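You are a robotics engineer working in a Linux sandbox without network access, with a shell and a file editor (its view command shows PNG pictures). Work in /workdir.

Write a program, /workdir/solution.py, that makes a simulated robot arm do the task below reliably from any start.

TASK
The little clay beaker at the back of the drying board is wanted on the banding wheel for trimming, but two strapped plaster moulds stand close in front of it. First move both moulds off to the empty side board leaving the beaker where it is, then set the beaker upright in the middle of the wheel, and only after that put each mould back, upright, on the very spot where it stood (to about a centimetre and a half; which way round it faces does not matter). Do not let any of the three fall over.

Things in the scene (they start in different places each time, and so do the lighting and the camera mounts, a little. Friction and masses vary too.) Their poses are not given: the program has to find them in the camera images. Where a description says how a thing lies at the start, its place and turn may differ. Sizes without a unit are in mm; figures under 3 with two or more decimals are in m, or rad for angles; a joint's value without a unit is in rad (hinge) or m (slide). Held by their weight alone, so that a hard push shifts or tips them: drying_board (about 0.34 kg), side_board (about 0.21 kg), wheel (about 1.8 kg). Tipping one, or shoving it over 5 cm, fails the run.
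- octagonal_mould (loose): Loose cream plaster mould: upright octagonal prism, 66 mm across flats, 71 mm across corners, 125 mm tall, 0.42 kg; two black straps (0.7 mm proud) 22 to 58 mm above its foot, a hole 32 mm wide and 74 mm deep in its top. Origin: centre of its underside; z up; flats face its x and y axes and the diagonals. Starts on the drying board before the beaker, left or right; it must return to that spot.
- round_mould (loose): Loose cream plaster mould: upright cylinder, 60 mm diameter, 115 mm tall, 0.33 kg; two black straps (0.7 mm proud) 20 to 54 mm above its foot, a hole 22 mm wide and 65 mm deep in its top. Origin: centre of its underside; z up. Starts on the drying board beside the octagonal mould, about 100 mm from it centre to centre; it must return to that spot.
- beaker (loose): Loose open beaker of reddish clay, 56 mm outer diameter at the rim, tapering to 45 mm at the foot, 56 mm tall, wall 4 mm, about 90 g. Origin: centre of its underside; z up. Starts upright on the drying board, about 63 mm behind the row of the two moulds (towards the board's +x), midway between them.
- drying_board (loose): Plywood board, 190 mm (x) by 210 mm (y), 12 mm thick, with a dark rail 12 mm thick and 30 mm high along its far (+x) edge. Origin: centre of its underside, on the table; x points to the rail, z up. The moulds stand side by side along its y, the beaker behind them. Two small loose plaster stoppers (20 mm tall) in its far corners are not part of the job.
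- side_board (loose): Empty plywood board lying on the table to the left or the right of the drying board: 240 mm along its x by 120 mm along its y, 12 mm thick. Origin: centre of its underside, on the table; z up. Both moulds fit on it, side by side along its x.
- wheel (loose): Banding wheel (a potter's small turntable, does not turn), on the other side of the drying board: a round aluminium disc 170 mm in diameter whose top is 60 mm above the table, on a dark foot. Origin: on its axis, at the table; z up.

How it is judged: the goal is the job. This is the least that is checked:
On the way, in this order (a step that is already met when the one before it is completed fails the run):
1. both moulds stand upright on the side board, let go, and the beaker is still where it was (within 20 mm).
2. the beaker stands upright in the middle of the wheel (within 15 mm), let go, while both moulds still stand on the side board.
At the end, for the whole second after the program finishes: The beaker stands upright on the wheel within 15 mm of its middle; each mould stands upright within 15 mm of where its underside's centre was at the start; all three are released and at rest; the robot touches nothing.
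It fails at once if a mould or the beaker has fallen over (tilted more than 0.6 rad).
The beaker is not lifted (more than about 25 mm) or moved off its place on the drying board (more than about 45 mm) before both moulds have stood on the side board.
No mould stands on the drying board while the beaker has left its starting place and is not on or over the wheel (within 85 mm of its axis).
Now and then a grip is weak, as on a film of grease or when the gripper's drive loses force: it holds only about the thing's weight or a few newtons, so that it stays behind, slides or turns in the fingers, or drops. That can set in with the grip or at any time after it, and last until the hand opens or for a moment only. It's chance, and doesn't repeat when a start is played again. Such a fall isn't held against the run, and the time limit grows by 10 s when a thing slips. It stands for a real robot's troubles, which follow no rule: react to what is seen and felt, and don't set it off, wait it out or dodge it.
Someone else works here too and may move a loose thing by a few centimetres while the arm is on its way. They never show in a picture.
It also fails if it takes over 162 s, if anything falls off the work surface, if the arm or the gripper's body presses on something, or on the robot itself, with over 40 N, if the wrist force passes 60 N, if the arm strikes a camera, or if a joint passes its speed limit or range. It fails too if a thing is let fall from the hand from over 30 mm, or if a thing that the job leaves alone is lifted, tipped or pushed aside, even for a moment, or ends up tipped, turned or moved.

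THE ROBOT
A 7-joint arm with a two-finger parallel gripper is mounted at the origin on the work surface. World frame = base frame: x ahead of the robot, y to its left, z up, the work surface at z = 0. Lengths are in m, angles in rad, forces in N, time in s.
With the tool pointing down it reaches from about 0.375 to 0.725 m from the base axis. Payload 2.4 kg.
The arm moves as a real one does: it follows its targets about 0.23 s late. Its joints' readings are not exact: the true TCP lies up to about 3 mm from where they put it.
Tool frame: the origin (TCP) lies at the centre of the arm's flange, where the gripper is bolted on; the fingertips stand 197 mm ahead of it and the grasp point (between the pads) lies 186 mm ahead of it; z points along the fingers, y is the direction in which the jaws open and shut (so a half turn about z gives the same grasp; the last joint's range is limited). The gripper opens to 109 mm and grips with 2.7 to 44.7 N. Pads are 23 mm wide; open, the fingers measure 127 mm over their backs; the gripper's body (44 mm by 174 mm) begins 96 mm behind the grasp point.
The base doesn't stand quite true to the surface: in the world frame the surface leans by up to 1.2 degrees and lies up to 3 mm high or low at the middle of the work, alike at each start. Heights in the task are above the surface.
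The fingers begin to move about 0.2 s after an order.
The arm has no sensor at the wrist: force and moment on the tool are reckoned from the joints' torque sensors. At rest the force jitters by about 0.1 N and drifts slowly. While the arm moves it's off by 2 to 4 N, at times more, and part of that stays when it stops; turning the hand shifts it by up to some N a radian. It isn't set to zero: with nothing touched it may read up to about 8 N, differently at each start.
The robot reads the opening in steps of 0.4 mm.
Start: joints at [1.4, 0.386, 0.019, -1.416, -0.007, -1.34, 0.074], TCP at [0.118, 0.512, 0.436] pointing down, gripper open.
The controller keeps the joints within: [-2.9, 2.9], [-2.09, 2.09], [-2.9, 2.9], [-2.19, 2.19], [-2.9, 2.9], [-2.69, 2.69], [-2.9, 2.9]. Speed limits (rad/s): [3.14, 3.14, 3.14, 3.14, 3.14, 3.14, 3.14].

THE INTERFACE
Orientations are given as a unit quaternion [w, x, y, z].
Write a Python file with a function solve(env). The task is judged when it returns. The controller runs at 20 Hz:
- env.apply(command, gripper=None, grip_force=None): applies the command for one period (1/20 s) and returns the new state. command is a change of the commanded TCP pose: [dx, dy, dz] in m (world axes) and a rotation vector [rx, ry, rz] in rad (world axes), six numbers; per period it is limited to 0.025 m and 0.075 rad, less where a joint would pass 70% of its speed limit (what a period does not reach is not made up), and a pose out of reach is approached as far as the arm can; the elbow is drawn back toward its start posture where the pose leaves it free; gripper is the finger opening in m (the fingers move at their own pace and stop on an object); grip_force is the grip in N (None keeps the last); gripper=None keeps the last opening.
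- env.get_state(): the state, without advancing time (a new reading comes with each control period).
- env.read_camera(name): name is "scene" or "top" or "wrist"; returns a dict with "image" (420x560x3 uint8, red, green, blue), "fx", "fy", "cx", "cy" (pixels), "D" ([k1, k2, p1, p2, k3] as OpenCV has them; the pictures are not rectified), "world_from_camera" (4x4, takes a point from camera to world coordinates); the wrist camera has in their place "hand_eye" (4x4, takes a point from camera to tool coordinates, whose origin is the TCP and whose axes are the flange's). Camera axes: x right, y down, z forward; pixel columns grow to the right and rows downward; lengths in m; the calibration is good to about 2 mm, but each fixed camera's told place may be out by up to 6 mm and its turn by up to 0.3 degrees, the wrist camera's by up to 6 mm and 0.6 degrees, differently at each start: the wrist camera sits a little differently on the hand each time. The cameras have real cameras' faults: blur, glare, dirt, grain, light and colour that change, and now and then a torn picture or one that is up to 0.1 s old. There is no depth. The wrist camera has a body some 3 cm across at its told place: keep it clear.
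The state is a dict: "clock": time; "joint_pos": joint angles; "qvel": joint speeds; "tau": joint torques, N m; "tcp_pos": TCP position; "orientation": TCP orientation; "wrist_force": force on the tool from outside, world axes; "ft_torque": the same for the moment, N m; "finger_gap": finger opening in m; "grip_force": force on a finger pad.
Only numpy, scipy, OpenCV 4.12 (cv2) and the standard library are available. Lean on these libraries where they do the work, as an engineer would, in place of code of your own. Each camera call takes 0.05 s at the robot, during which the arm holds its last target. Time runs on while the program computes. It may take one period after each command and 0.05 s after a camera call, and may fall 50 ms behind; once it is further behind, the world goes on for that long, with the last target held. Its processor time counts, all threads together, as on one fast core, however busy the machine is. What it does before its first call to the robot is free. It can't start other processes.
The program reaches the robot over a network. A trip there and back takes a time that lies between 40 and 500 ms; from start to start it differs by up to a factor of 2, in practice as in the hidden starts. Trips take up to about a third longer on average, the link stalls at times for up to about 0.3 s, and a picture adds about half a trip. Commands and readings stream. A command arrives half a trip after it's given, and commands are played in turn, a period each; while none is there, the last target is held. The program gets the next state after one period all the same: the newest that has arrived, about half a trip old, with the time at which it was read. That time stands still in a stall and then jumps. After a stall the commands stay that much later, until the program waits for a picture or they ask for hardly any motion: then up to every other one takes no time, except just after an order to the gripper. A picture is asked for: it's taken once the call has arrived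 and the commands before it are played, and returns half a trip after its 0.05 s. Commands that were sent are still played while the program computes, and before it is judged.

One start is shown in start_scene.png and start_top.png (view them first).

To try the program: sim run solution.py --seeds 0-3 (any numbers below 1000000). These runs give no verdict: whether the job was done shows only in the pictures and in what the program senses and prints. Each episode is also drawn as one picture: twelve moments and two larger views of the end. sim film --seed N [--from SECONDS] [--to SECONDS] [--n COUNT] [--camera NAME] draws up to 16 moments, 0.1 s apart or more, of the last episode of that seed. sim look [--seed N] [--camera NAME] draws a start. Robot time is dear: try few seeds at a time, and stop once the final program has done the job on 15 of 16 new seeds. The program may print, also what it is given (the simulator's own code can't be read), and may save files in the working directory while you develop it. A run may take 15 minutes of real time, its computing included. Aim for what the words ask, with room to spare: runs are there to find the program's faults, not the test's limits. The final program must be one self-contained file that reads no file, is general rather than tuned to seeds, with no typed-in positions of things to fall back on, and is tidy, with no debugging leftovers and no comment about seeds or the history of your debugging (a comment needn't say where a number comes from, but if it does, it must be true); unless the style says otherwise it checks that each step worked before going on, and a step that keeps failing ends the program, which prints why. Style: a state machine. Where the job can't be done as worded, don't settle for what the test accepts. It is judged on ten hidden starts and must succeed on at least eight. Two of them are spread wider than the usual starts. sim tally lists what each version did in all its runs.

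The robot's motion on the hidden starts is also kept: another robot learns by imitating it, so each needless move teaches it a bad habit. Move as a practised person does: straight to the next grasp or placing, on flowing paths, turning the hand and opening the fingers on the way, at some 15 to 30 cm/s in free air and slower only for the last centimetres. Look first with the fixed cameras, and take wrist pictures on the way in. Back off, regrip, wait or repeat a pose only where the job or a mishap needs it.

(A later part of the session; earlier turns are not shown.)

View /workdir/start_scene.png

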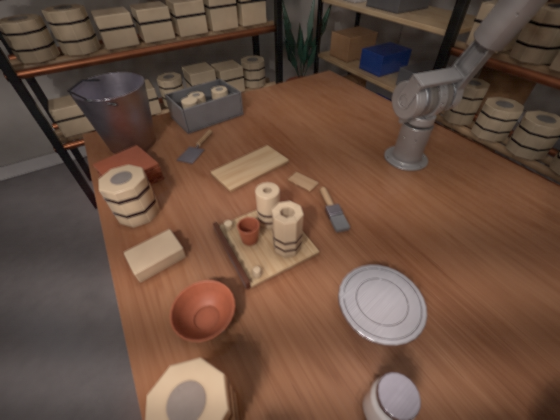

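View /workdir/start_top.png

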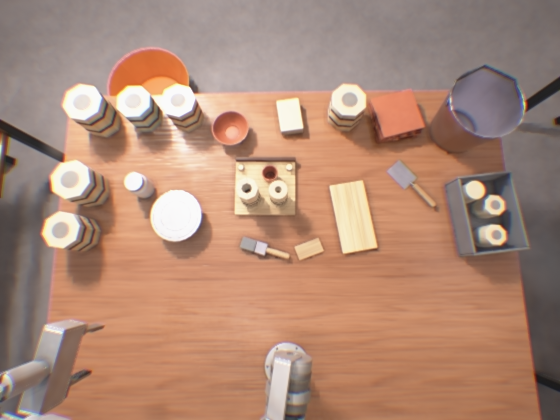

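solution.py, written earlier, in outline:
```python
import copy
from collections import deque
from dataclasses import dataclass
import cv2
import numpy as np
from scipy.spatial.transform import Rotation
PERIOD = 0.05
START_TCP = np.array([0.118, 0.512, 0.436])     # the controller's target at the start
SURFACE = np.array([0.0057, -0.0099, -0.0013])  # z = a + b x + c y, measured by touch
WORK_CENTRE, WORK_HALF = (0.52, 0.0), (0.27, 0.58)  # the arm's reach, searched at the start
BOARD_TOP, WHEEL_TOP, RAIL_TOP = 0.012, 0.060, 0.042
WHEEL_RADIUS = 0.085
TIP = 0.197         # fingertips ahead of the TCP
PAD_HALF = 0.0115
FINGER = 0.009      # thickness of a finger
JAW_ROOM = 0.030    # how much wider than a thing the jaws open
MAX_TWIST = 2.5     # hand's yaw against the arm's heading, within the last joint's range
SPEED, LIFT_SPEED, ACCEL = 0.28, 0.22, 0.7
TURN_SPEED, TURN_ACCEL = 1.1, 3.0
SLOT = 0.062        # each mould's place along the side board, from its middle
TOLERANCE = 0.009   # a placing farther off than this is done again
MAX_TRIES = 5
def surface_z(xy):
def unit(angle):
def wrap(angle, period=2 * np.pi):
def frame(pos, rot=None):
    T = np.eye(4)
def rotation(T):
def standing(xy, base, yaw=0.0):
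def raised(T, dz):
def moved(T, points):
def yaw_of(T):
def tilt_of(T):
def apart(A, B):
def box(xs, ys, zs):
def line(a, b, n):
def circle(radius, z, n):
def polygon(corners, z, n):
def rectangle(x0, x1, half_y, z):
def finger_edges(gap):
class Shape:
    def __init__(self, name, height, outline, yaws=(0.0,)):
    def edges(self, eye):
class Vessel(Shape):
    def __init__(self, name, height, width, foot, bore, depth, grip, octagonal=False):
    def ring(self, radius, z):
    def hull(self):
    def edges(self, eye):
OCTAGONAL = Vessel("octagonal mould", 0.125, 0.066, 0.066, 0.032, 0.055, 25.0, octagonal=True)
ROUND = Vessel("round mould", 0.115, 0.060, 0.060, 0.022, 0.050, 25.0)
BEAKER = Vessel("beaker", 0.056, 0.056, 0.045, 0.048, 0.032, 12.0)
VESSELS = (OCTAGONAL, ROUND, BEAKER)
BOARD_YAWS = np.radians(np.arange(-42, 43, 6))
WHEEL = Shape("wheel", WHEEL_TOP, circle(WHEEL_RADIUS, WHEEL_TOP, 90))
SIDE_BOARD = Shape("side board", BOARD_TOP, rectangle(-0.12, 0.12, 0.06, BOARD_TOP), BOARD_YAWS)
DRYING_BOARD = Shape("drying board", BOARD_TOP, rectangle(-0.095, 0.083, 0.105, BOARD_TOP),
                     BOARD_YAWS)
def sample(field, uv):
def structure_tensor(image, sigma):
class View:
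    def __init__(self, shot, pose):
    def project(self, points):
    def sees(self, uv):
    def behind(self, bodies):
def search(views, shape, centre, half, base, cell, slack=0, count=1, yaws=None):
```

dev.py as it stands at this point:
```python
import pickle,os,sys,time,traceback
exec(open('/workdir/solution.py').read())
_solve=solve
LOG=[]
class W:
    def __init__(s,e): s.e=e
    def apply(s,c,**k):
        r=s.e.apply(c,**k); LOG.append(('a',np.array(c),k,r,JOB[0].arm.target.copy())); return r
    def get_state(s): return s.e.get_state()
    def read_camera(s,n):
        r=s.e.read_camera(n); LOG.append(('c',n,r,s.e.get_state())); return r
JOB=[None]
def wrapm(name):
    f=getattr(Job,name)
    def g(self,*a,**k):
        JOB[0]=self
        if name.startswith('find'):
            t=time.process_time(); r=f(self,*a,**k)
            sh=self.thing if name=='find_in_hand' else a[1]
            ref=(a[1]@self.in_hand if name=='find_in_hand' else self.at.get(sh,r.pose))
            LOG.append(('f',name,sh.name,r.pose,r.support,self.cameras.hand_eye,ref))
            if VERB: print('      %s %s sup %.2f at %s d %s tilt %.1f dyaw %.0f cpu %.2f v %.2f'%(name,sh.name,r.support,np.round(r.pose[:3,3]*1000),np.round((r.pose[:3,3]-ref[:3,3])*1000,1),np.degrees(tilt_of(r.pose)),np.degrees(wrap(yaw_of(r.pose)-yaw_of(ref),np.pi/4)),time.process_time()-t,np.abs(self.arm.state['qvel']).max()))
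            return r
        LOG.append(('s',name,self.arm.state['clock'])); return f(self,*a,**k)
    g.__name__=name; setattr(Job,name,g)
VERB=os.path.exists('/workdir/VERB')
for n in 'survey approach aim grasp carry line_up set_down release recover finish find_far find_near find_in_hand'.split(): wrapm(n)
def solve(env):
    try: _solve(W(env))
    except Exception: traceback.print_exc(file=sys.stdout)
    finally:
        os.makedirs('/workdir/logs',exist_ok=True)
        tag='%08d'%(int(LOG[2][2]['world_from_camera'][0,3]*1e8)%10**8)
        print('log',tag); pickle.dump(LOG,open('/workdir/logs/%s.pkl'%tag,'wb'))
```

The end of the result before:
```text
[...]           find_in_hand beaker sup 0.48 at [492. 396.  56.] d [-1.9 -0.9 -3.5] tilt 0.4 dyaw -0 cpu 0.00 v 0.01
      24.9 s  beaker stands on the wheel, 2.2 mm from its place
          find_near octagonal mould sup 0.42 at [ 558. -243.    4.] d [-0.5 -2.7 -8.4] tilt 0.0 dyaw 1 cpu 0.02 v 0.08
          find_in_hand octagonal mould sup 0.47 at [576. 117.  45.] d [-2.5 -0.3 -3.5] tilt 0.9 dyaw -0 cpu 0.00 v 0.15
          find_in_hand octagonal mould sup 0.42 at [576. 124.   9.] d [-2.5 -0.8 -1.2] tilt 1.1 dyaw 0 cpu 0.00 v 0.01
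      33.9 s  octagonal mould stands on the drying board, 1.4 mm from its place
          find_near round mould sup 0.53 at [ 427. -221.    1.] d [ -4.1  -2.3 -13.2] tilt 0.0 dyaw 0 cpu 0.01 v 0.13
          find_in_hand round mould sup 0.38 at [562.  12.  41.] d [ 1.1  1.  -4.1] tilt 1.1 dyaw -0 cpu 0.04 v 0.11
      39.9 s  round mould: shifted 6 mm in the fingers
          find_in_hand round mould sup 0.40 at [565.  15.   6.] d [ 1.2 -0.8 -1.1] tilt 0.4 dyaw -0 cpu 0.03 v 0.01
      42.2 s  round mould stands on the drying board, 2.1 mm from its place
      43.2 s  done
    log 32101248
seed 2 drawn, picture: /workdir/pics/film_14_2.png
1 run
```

View /workdir/pics/film_14_2.png

```bash
cd /workdir; cat > show.py <<'E'
import pickle,sys
from solution import *
L=pickle.load(open('logs/%s.pkl'%sys.argv[1],'rb'))
SH={s.name:s for s in VESSELS+(WHEEL,SIDE_BOARD,DRYING_BOARD)}
ims=[];he=[e[5] for e in L if e[0]=='f'][0]
for e in L:
    if e[0]=='c' and e[1]=='wrist':
        c,s=e[2],e[3];K=np.array([[c['fx'],0,c['cx']],[0,c['fy'],c['cy']],[0,0,1]])
        im=cv2.undistort(c['image'][:,:,::-1],K,np.array(c['D'],float));ims.append(im)
        cv2.putText(im,'%.1f'%s['clock'],(5,25),0,0.8,(255,0,0),2)
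        v=View(c,frame(s['tcp_pos'],Rotation.from_quat(s['orientation'],scalar_first=True))@he)
    if e[0]=='f' and e[1]!='find_far':
        E=SH[e[2]].edges(moved(np.linalg.inv(e[3]),v.eye))
        for p in v.project(moved(e[3],E[:,:3])): cv2.circle(im,tuple(np.round(p).astype(int)),1,(0,200,0),-1)
a=int(sys.argv[2]) if len(sys.argv)>2 else 1
ims=ims[a:a+12]
while len(ims)%3: ims.append(ims[0]*0)
cv2.imwrite('m.png',np.vstack([np.hstack(ims[i:i+3]) for i in range(0,len(ims),3)]))
E
cat > tr.py <<'E'
import pickle,sys,numpy as np
L=pickle.load(open('logs/%s.pkl'%sys.argv[1],'rb'));a,b=float(sys.argv[2]),float(sys.argv[3]);t=0;pp=None
np.set_printoptions(precision=1,suppress=True,linewidth=170)
for e in L:
    if e[0] in 'ac' : t=e[3]['clock']
    if not a<=t<=b: continue
    if e[0]=='s': print('---',e[1])
    if e[0] in 'ac':
        s=e[3];print('%.3f'%t,e[4][:3,3]*1000 if e[0]=='a' else 'CAM '+e[1],s['tcp_pos']*1000,s['wrist_force'],'gap %.1f f %.1f'%(s['finger_gap']*1000,s['grip_force']),e[2] if e[0]=='a' and e[2] else '')
E
python3 show.py 32101248; python3 tr.py 32101248 2.8 10
```

View /workdir/m.png

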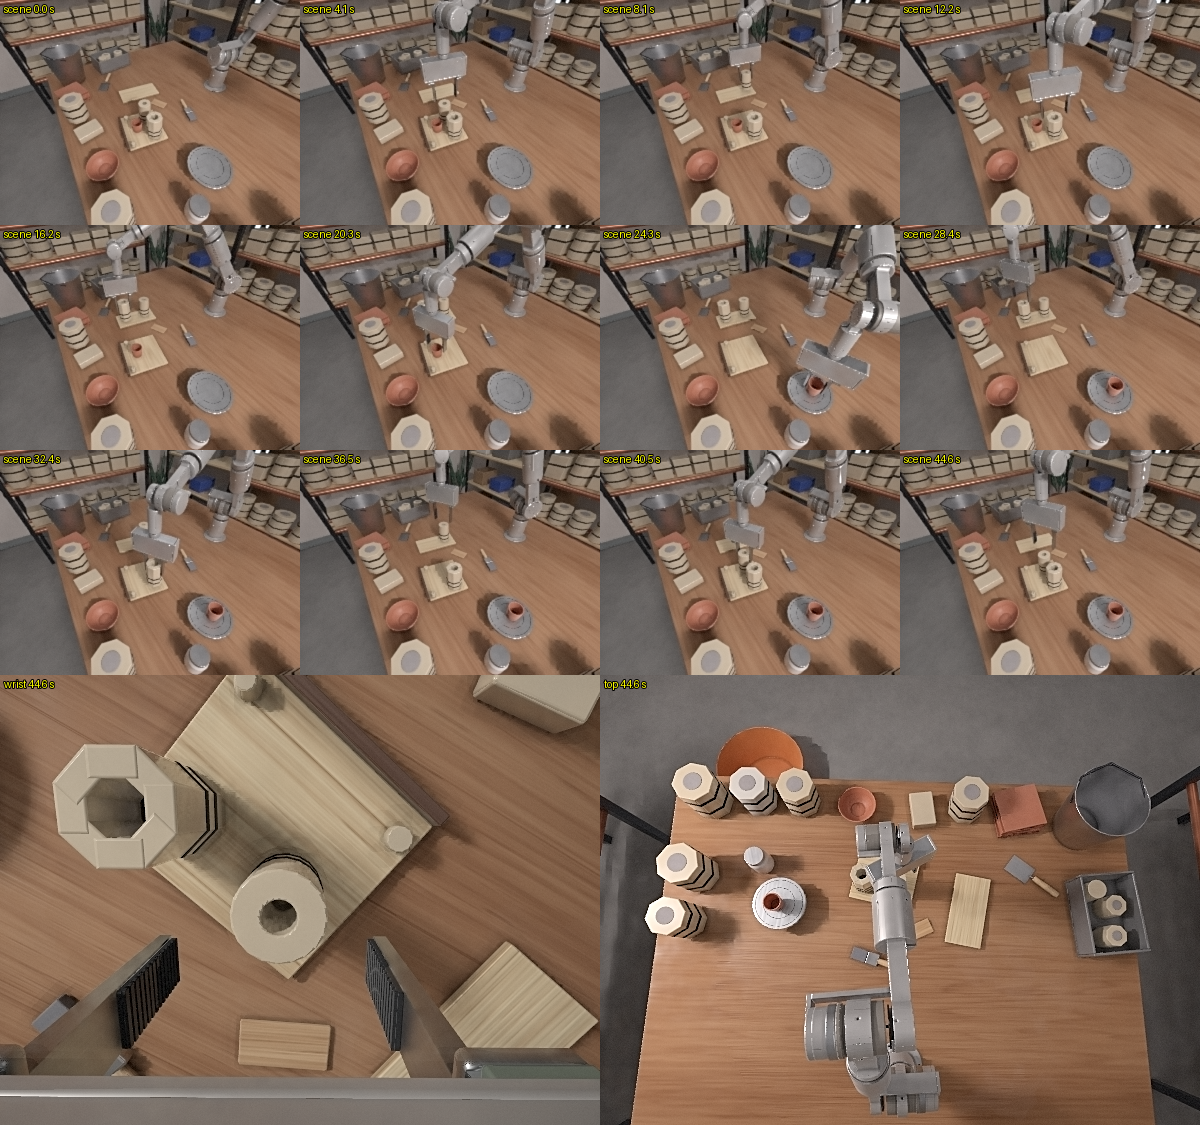

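```text
2.800 [403.5 199.  396.8] [354.3 251.9 407.5] [-1.1  0.3 -2.7] gap 90.0 f 0.0 
2.850 [412.8 188.8 395.3] [363.4 241.5 405.2] [-1.9  0.3 -3.3] gap 90.0 f 0.0 
2.900 [422.2 178.5 393.9] [372.4 231.1 403.2] [-0.9  1.2 -3.3] gap 90.0 f 0.0 
2.950 [431.6 168.3 392.5] [381.4 220.8 401.4] [-1.1  0.1 -3.1] gap 90.0 f 0.0 
3.000 [440.9 158.  391.1] [390.7 210.7 399.8] [-1.6 -0.4 -1.1] gap 90.0 f 0.0 
3.050 [450.3 147.7 389.9] [400.  200.5 398.2] [-1.7 -0.3 -2.5] gap 90.0 f 0.0 
3.100 [459.6 137.5 388.9] [409.3 190.4 396.8] [-0.4  0.1 -2.7] gap 90.0 f 0.0 
3.133 [469.  127.2 387.8] [415.5 183.6 395.8] [-1.   0.8 -2. ] gap 90.0 f 0.0 
3.192 [478.4 117.  386.8] [426.4 171.8 394.2] [-1.8 -0.6 -2.9] gap 90.0 f 0.0 
3.233 [487.7 106.7 385.8] [434.2 163.3 393.1] [-1.3 -0.6 -2.4] gap 90.0 f 0.0 
3.300 [497.1  96.4 385.1] [446.8 149.5 391.6] [-1.5  0.  -1.6] gap 90.0 f 0.0 
3.350 [506.4  86.2 384.4] [456.2 138.9 390.5] [ 0.3 -0.3 -2.7] gap 90.0 f 0.0 
3.375 [515.8  75.9 383.7] [460.8 133.7 390. ] [-0.3 -0.7 -2.3] gap 90.0 f 0.0 
3.450 [525.2  65.7 383. ] [474.8 118.3 388.6] [-1.   1.5 -2.8] gap 90.0 f 0.0 
3.500 [534.1  55.8 382.6] [484.1 108.1 387.7] [-0.7 -1.5 -2.6] gap 90.0 f 0.0 
3.542 [542.3  46.8 382.2] [491.9  99.7 387.1] [-1.3  0.6 -2.7] gap 90.0 f 0.0 
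3.592 [549.3  39.1 381.3] [501.2  89.5 386.3] [ 0.7 -1.1 -1.7] gap 90.0 f 0.0 
3.650 [555.2  32.7 379.4] [511.9  77.7 385.6] [-1.4  0.2 -3.6] gap 90.0 f 0.0 
3.700 [559.9  27.6 376. ] [520.9  67.9 384.9] [-1.3  0.6 -2.2] gap 90.0 f 0.0 
3.733 [563.4  23.8 371.2] [526.7  61.4 384.4] [-1.3  0.5 -2.5] gap 90.0 f 0.0 
3.800 [565.7  21.2 365.9] [537.   48.6 383. ] [-1.   0.8 -1.1] gap 90.0 f 0.0 
3.842 [566.9  19.9 361.1] [542.5  41.1 381.6] [-0.7 -0.7 -1.4] gap 90.0 f 0.0 
3.900 [567.3  19.5 357.9] [549.   33.7 378.6] [-0.2 -0.2 -1.3] gap 90.0 f 0.0 
3.925 [567.3  19.5 356.3] [551.3  30.9 377. ] [-1.  -0.4 -1.4] gap 90.0 f 0.0 
--- aim
4.133 CAM wrist [563.1  20.4 362.2] [-1.  -1.1 -1.2] gap 90.0 f 0.0 
--- grasp
4.167 [567.3  19.5 355.8] [563.9  20.  360.8] [-1.8 -1.  -1.3] gap 90.0 f 0.0 
4.233 [567.3  19.1 355.2] [565.1  19.7 358.8] [-1.4  0.2 -0.6] gap 90.0 f 0.0 
4.283 [567.3  17.8 353.6] [565.7  19.6 357.8] [ 0.2 -0.3 -0.8] gap 90.0 f 0.0 
4.325 [567.4  15.3 350.3] [566.   19.5 357.3] [ 0.7 -0.5 -1.6] gap 90.0 f 0.0 
4.383 [567.5  12.3 345.4] [566.6  19.5 356.7] [ 1.5 -0.5 -0.4] gap 90.0 f 0.0 
4.433 [567.5   9.8 338.9] [567.   19.4 356. ] [0.5 0.6 0.1] gap 90.0 f 0.0 
4.483 [567.5   8.5 331.3] [567.4  19.2 354.4] [ 0.7  0.  -1. ] gap 90.0 f 0.0 
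4.533 [567.6   8.1 323.1] [567.6  18.9 351.3] [-1.2  1.1  1. ] gap 90.0 f 0.0 
4.583 [567.6   8.1 314.9] [567.6  16.5 347.1] [-0.2  0.8 -0.5] gap 90.0 f 0.0 
4.625 [567.6   8.1 306.8] [567.6  14.4 342.7] [-0.6 -0.7 -1.6] gap 90.0 f 0.0 
4.675 [567.6   8.1 298.6] [567.5  12.  336.6] [ 0.1 -1.2 -0.7] gap 90.0 f 0.0 
4.733 [567.6   8.1 291. ] [567.4   9.4 328.6] [ 0.8  0.4 -1.1] gap 90.0 f 0.0 
4.733 [567.6   8.1 284.4] [567.4   9.4 328.6] [ 0.8  0.4 -1.1] gap 90.0 f 0.0 
4.733 [567.6   8.1 279.5] [567.4   9.4 328.6] [ 0.8  0.4 -1.1] gap 90.0 f 0.0 
4.733 [567.6   8.1 276.3] [567.4   9.4 328.6] [ 0.8  0.4 -1.1] gap 90.0 f 0.0 
4.933 [567.6   8.1 274.6] [567.4   6.3 299.8] [-1.2 -0.6 -2. ] gap 90.0 f 0.0 
4.975 [567.6   8.1 274.1] [567.3   6.2 295.6] [-0.3 -0.6 -2.2] gap 90.0 f 0.0 {'gripper': 0.0, 'grip_force': 25.0}
5.025 [567.6   8.1 274.1] [567.3   6.3 291.8] [ 0.4  0.3 -2.7] gap 90.0 f 0.0 
5.083 [567.6   8.1 274.1] [567.3   6.6 287.9] [ 0.6 -0.8 -1.9] gap 90.0 f 0.0 
5.117 [567.6   8.1 274.1] [567.3   6.7 285.7] [-0.5 -1.  -2.1] gap 90.0 f 0.0 
5.183 [567.6   8.1 274.1] [567.2   7.1 281.7] [-0.1 -0.9 -1.6] gap 90.0 f 0.0 
5.233 [567.6   8.1 274.1] [567.2   7.3 279.4] [-1.1 -1.2 -0.9] gap 90.0 f 0.0 
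5.283 [567.6   8.1 274.1] [567.2   7.5 277.6] [-0.8 -0.8 -1.4] gap 90.0 f 0.0 
5.308 [567.6   8.1 274.1] [567.2   7.5 277. ] [-0.5 -0.4 -1.4] gap 90.0 f 0.0 
5.383 [567.6   8.1 274.1] [567.1   7.7 275.7] [-1.6 -0.6 -1.2] gap 87.7 f 0.0 
5.417 [567.6   8.1 274.1] [567.2   7.7 275.3] [-1.6 -0.1 -0.2] gap 84.2 f 0.0 
5.483 [567.6   8.1 274.1] [567.1   7.8 274.8] [-1.4 -0.3 -0.7] gap 75.3 f 0.0 
5.525 [567.6   8.1 274.1] [567.2   7.8 274.5] [-1.7 -0.3 -1. ] gap 69.5 f 0.0 
5.583 [567.6   8.1 274.1] [565.8   8.2 274.1] [-7.6  0.8  4. ] gap 60.9 f 4.4 
5.625 [567.6   8.1 274.1] [565.8   8.9 274. ] [-5.2 -1.2  6.2] gap 60.1 f 25.0 
--- carry
5.683 [567.6   8.1 274.1] [565.9   9.4 274. ] [-5.4 -2.1  8.3] gap 60.1 f 25.0 
5.717 [567.6   8.1 274.7] [566.    9.4 273.9] [-5.7 -1.9  9.9] gap 60.1 f 25.0 
5.783 [567.6   8.1 276.7] [566.    9.  273.9] [-6.6 -0.6 12.6] gap 60.1 f 25.0 
5.825 [567.6   8.1 280.6] [566.    8.9 273.9] [-6.6 -1.  12.6] gap 60.1 f 25.0 
5.883 [567.6   8.1 286.4] [566.    9.1 273.9] [-6.5 -1.3 12.2] gap 60.1 f 25.0 
5.933 [567.6   8.1 294.2] [566.    9.1 273.9] [-6.7 -1.1 12. ] gap 60.1 f 25.0 
5.975 [567.6   8.1 303.9] [566.    9.1 273.9] [-6.6 -1.  10.8] gap 60.1 f 25.0 
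6.033 [567.2   7.6 314.3] [566.1   9.1 274. ] [-5.3 -0.9  5.8] gap 60.1 f 25.0 
6.075 [566.2   6.2 324. ] [566.1   9.  274.1] [-3.4 -0.9 -0.9] gap 60.1 f 25.0 
6.133 [564.2   3.4 331.8] [566.8   8.9 274.9] [ 1.4 -1.1 -7.7] gap 60.1 f 25.0 
6.167 [561.2  -0.9 337.6] [566.6   8.8 277. ] [ 0.1 -1.  -7.7] gap 60.1 f 25.0 
6.225 [557.1  -6.5 341.5] [566.    8.4 283.2] [ 0.8 -0.6 -8.1] gap 60.1 f 25.0 
6.275 [552.1 -13.6 343.4] [566.1   8.1 290.4] [ 0.2 -2.1 -9.1] gap 60.1 f 25.0 
6.325 [546.1 -22.1 344.1] [566.5   7.8 298.6] [-0.2 -1.1 -7.7] gap 60.1 f 25.0 
6.375 [539.  -32.  344.1] [566.5   7.3 306.9] [-0.1  0.  -7.3] gap 60.1 f 25.0 
6.425 [531.3 -42.8 344.1] [565.2   6.7 314.8] [ 0.1 -0.6 -7. ] gap 60.1 f 25.0 
6.475 [523.2 -54.1 344.1] [563.3   4.8 321.8] [-0.7  0.6 -8.7] gap 60.1 f 25.0 
6.517 [515.2 -65.4 344.1] [561.1   1.4 327.1] [-0.9 -0.3 -7.4] gap 60.1 f 25.0 
6.558 [507.1 -76.7 344.1] [558.8  -2.8 332. ] [-0.4 -0.1 -6.5] gap 60.1 f 25.0 
6.625 [499.  -88.1 344.1] [553.8 -11.1 337.4] [ 1.5  1.6 -5.5] gap 60.1 f 25.0 
6.675 [491.  -99.4 344.1] [548.1 -19.3 339.8] [ 1.5  0.6 -6.7] gap 60.1 f 25.0 
6.717 [ 482.9 -110.7  344.1] [542.7 -27.1 341.1] [ 0.9  1.6 -7.7] gap 60.1 f 25.0 
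6.783 [ 474.8 -122.   344.1] [533.8 -40.5 342.5] [ 0.8 -0.3 -6.4] gap 60.1 f 25.0 
6.833 [ 466.8 -133.3  344.1] [526.7 -51.  343.2] [ 0.2 -0.1 -5.8] gap 60.1 f 25.0 
6.883 [ 458.7 -144.6  343.5] [519.3 -61.8 343.7] [ 2.   1.  -6.2] gap 60.1 f 25.0 
6.917 [ 451.  -155.5  341.8] [514.2 -69.1 343.9] [ 0.6  0.2 -6.2] gap 60.1 f 25.0 
6.958 [ 443.9 -165.4  338.3] [507.7 -78.3 344.1] [-0.   0.5 -5.8] gap 60.1 f 25.0 
7.017 [ 437.9 -173.8  333.1] [498.6 -91.4 344.3] [ 0.3 -0.6 -6.4] gap 60.1 f 25.0 
7.083 [ 432.8 -180.9  326.1] [ 488.  -106.4  344.4] [-0.1 -0.3 -6.5] gap 60.1 f 25.0 
7.125 [ 428.8 -186.6  318.6] [ 481.3 -115.8  344.4] [ 0.6  1.3 -5.6] gap 60.1 f 25.0 
7.175 [ 425.8 -190.8  311.7] [ 473.4 -127.   344. ] [-1.   1.2 -5.5] gap 60.1 f 25.0 
7.225 [ 423.8 -193.6  306.4] [ 465.5 -138.2  342.9] [ 0.6 -0.5 -6.8] gap 60.1 f 25.0 
7.275 [ 422.8 -195.1  303. ] [ 457.8 -149.3  340.8] [ 0.7 -0.8 -4.7] gap 60.1 f 25.0 
7.317 [ 422.4 -195.5  301.2] [ 451.5 -158.4  338.2] [-0.9  0.3 -5.7] gap 60.1 f 25.0 
--- line_up
7.617 CAM wrist [ 425.2 -192.2  311.1] [-0.2 -1.3 -5.3] gap 60.1 f 25.0 
--- set_down
7.675 [ 422.4 -195.5  300.7] [ 423.7 -194.1  307.6] [ 0.4 -1.2 -7.2] gap 60.1 f 25.0 
7.733 [ 422.7 -196.   300.7] [ 422.8 -195.2  305.2] [ 0.2 -0.4 -6.1] gap 60.1 f 25.0 
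7.775 [ 423.3 -197.5  300.7] [ 422.5 -195.5  304. ] [-0.4  0.8 -6.1] gap 60.1 f 25.0 
7.825 [ 424.7 -200.5  300.7] [ 422.3 -195.7  303. ] [-0.4  0.1 -5.8] gap 60.1 f 25.0 
7.875 [ 426.7 -204.9  300. ] [ 422.4 -196.   302.2] [-0.3 -0.3 -5.9] gap 60.1 f 25.0 
7.925 [ 428.9 -209.8  297.8] [ 422.6 -196.5  301.5] [-0.2 -0.7 -5.5] gap 60.1 f 25.0 
7.983 [ 430.9 -214.3  293.1] [ 423.1 -197.4  300.4] [-0.  -1.2 -4.8] gap 60.1 f 25.0 
8.025 [ 432.3 -217.2  287.3] [ 424.1 -198.4  299.6] [-1.1  0.  -5. ] gap 60.1 f 25.0 
8.083 [ 432.9 -218.7  281.9] [ 426.3 -201.6  298.2] [-1.3  1.2 -4.1] gap 60.1 f 25.0 
8.125 [ 433.2 -219.2  278.6] [ 427.6 -205.   296.4] [-1.7  0.2 -4. ] gap 60.1 f 25.0 
8.183 [ 433.2 -219.2  276.6] [ 429.2 -209.8  293.1] [-1.   0.4 -5.4] gap 60.1 f 25.0 
8.217 [ 433.2 -219.2  275.5] [ 429.9 -212.4  290.9] [-0.1  0.2 -5.6] gap 60.1 f 25.0 
8.275 [ 433.2 -219.2  274.8] [ 430.  -216.4  286.8] [-1.  -1.7 -5.2] gap 60.1 f 25.0 
8.325 [ 433.2 -219.2  274.6] [ 430.6 -217.9  283.7] [ 0.1 -0.4 -6.3] gap 60.1 f 25.0 
8.375 [ 433.2 -219.2  274.6] [ 431.5 -218.7  281.3] [-0.8 -0.4 -5.3] gap 60.1 f 25.0 
8.433 [ 433.2 -219.2  274.6] [ 432.4 -219.4  279.3] [ 1.1 -1.2 -5.9] gap 60.1 f 25.0 
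8.483 [ 433.2 -219.2  274.6] [ 432.9 -219.7  278.1] [ 0.9 -1.1 -5. ] gap 60.1 f 25.0 
8.525 [ 433.2 -219.2  274.6] [ 433.2 -219.8  277.3] [-0.2 -1.3 -5.7] gap 60.1 f 25.0 
8.575 [ 433.2 -219.2  274.6] [ 433.2 -219.8  276.5] [-0.7 -1.4 -6.3] gap 60.1 f 25.0 
8.625 [ 433.2 -219.2  274.6] [ 433.2 -219.7  275.9] [-0.8 -1.8 -5.3] gap 60.1 f 25.0 
8.675 [ 433.2 -219.2  274.6] [ 433.2 -219.7  275.8] [-0.5 -1.3 -1.7] gap 60.1 f 25.0 
8.725 [ 433.2 -219.2  274.1] [ 433.2 -219.7  275.8] [-0.5 -1.4 -0.3] gap 60.1 f 25.0 
8.775 [ 433.2 -219.2  273.6] [ 433.2 -219.7  275.7] [-0.5 -1.5  1.5] gap 60.1 f 25.0 
--- release
8.825 [ 433.2 -219.2  275.3] [ 433.3 -219.6  275.7] [-0.2 -1.6  3.6] gap 60.1 f 25.0 {'gripper': 0.09}
8.883 [ 433.2 -219.2  275.3] [ 433.3 -219.6  275.7] [-0.4 -1.4  6.1] gap 60.1 f 25.0 
8.933 [ 433.2 -219.2  275.3] [ 433.4 -219.6  275.7] [-0.4 -1.1  7.3] gap 60.1 f 25.0 
8.975 [ 433.2 -219.2  275.3] [ 433.4 -219.6  275.6] [-0.6 -0.9  8.2] gap 60.1 f 25.0 
9.033 [ 433.2 -219.2  275.3] [ 433.5 -219.6  275.6] [-1.2 -0.8  9. ] gap 60.1 f 25.0 
9.083 [ 433.2 -219.2  275.3] [ 433.5 -219.5  275.6] [-0.4 -1.2  6.5] gap 60.5 f 6.4 
9.125 [ 433.2 -219.2  275.3] [ 433.2 -219.3  274.8] [ 0.6 -2.1 -3.6] gap 63.2 f 0.0 
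9.183 [ 433.2 -219.2  275.3] [ 433.  -219.4  274.6] [-0.4 -2.8 -2.8] gap 70.2 f 0.0 
9.225 [ 433.2 -219.2  275.3] [ 433.  -219.7  274.6] [-0.5 -2.7 -2.5] gap 76.0 f 0.0 
9.392 CAM wrist [ 433.  -219.7  274.2] [-0.4 -1.8 -2.7] gap 89.2 f 0.0 
--- approach
9.450 [ 433.2 -219.2  275.3] [ 433.  -219.7  274.1] [-0.7 -2.1 -2.2] gap 90.0 f 0.0 
9.508 [ 433.2 -219.2  275.9] [ 432.9 -219.6  274.2] [-0.7 -2.2 -2.1] gap 90.0 f 0.0 
9.567 [ 433.2 -219.2  277.6] [ 432.9 -219.6  274.4] [-1.3 -2.3 -2. ] gap 90.0 f 0.0 
9.617 [ 433.2 -219.2  281.1] [ 432.8 -219.6  274.6] [-1.  -1.8 -2. ] gap 90.0 f 0.0 
9.617 [ 433.2 -219.2  286.4] [ 432.8 -219.6  274.6] [-1.  -1.8 -2. ] gap 90.0 f 0.0 
9.617 [ 433.2 -219.2  293.4] [ 432.8 -219.6  274.6] [-1.  -1.8 -2. ] gap 90.0 f 0.0 
9.758 [ 433.2 -219.2  302.2] [ 431.9 -219.1  276.7] [-0.5 -0.7 -3.2] gap 90.0 f 0.0 
9.808 [ 433.2 -219.2  312.2] [ 431.4 -219.   278.7] [-1.1 -0.7 -3.6] gap 90.0 f 0.0 
9.867 [ 433.4 -218.6  322.8] [ 431.5 -219.   281.4] [ 0.  -0.7 -4.7] gap 90.0 f 0.0 
9.908 [ 434.1 -217.   333.3] [ 431.8 -219.1  283.9] [-0.2 -2.1 -6.3] gap 90.0 f 0.0 {'gripper': 0.096, 'grip_force': 25.0}
9.967 [ 435.4 -213.8  343.9] [ 432.3 -219.3  289.1] [-0.3 -1.8 -4.2] gap 90.0 f 0.0
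```

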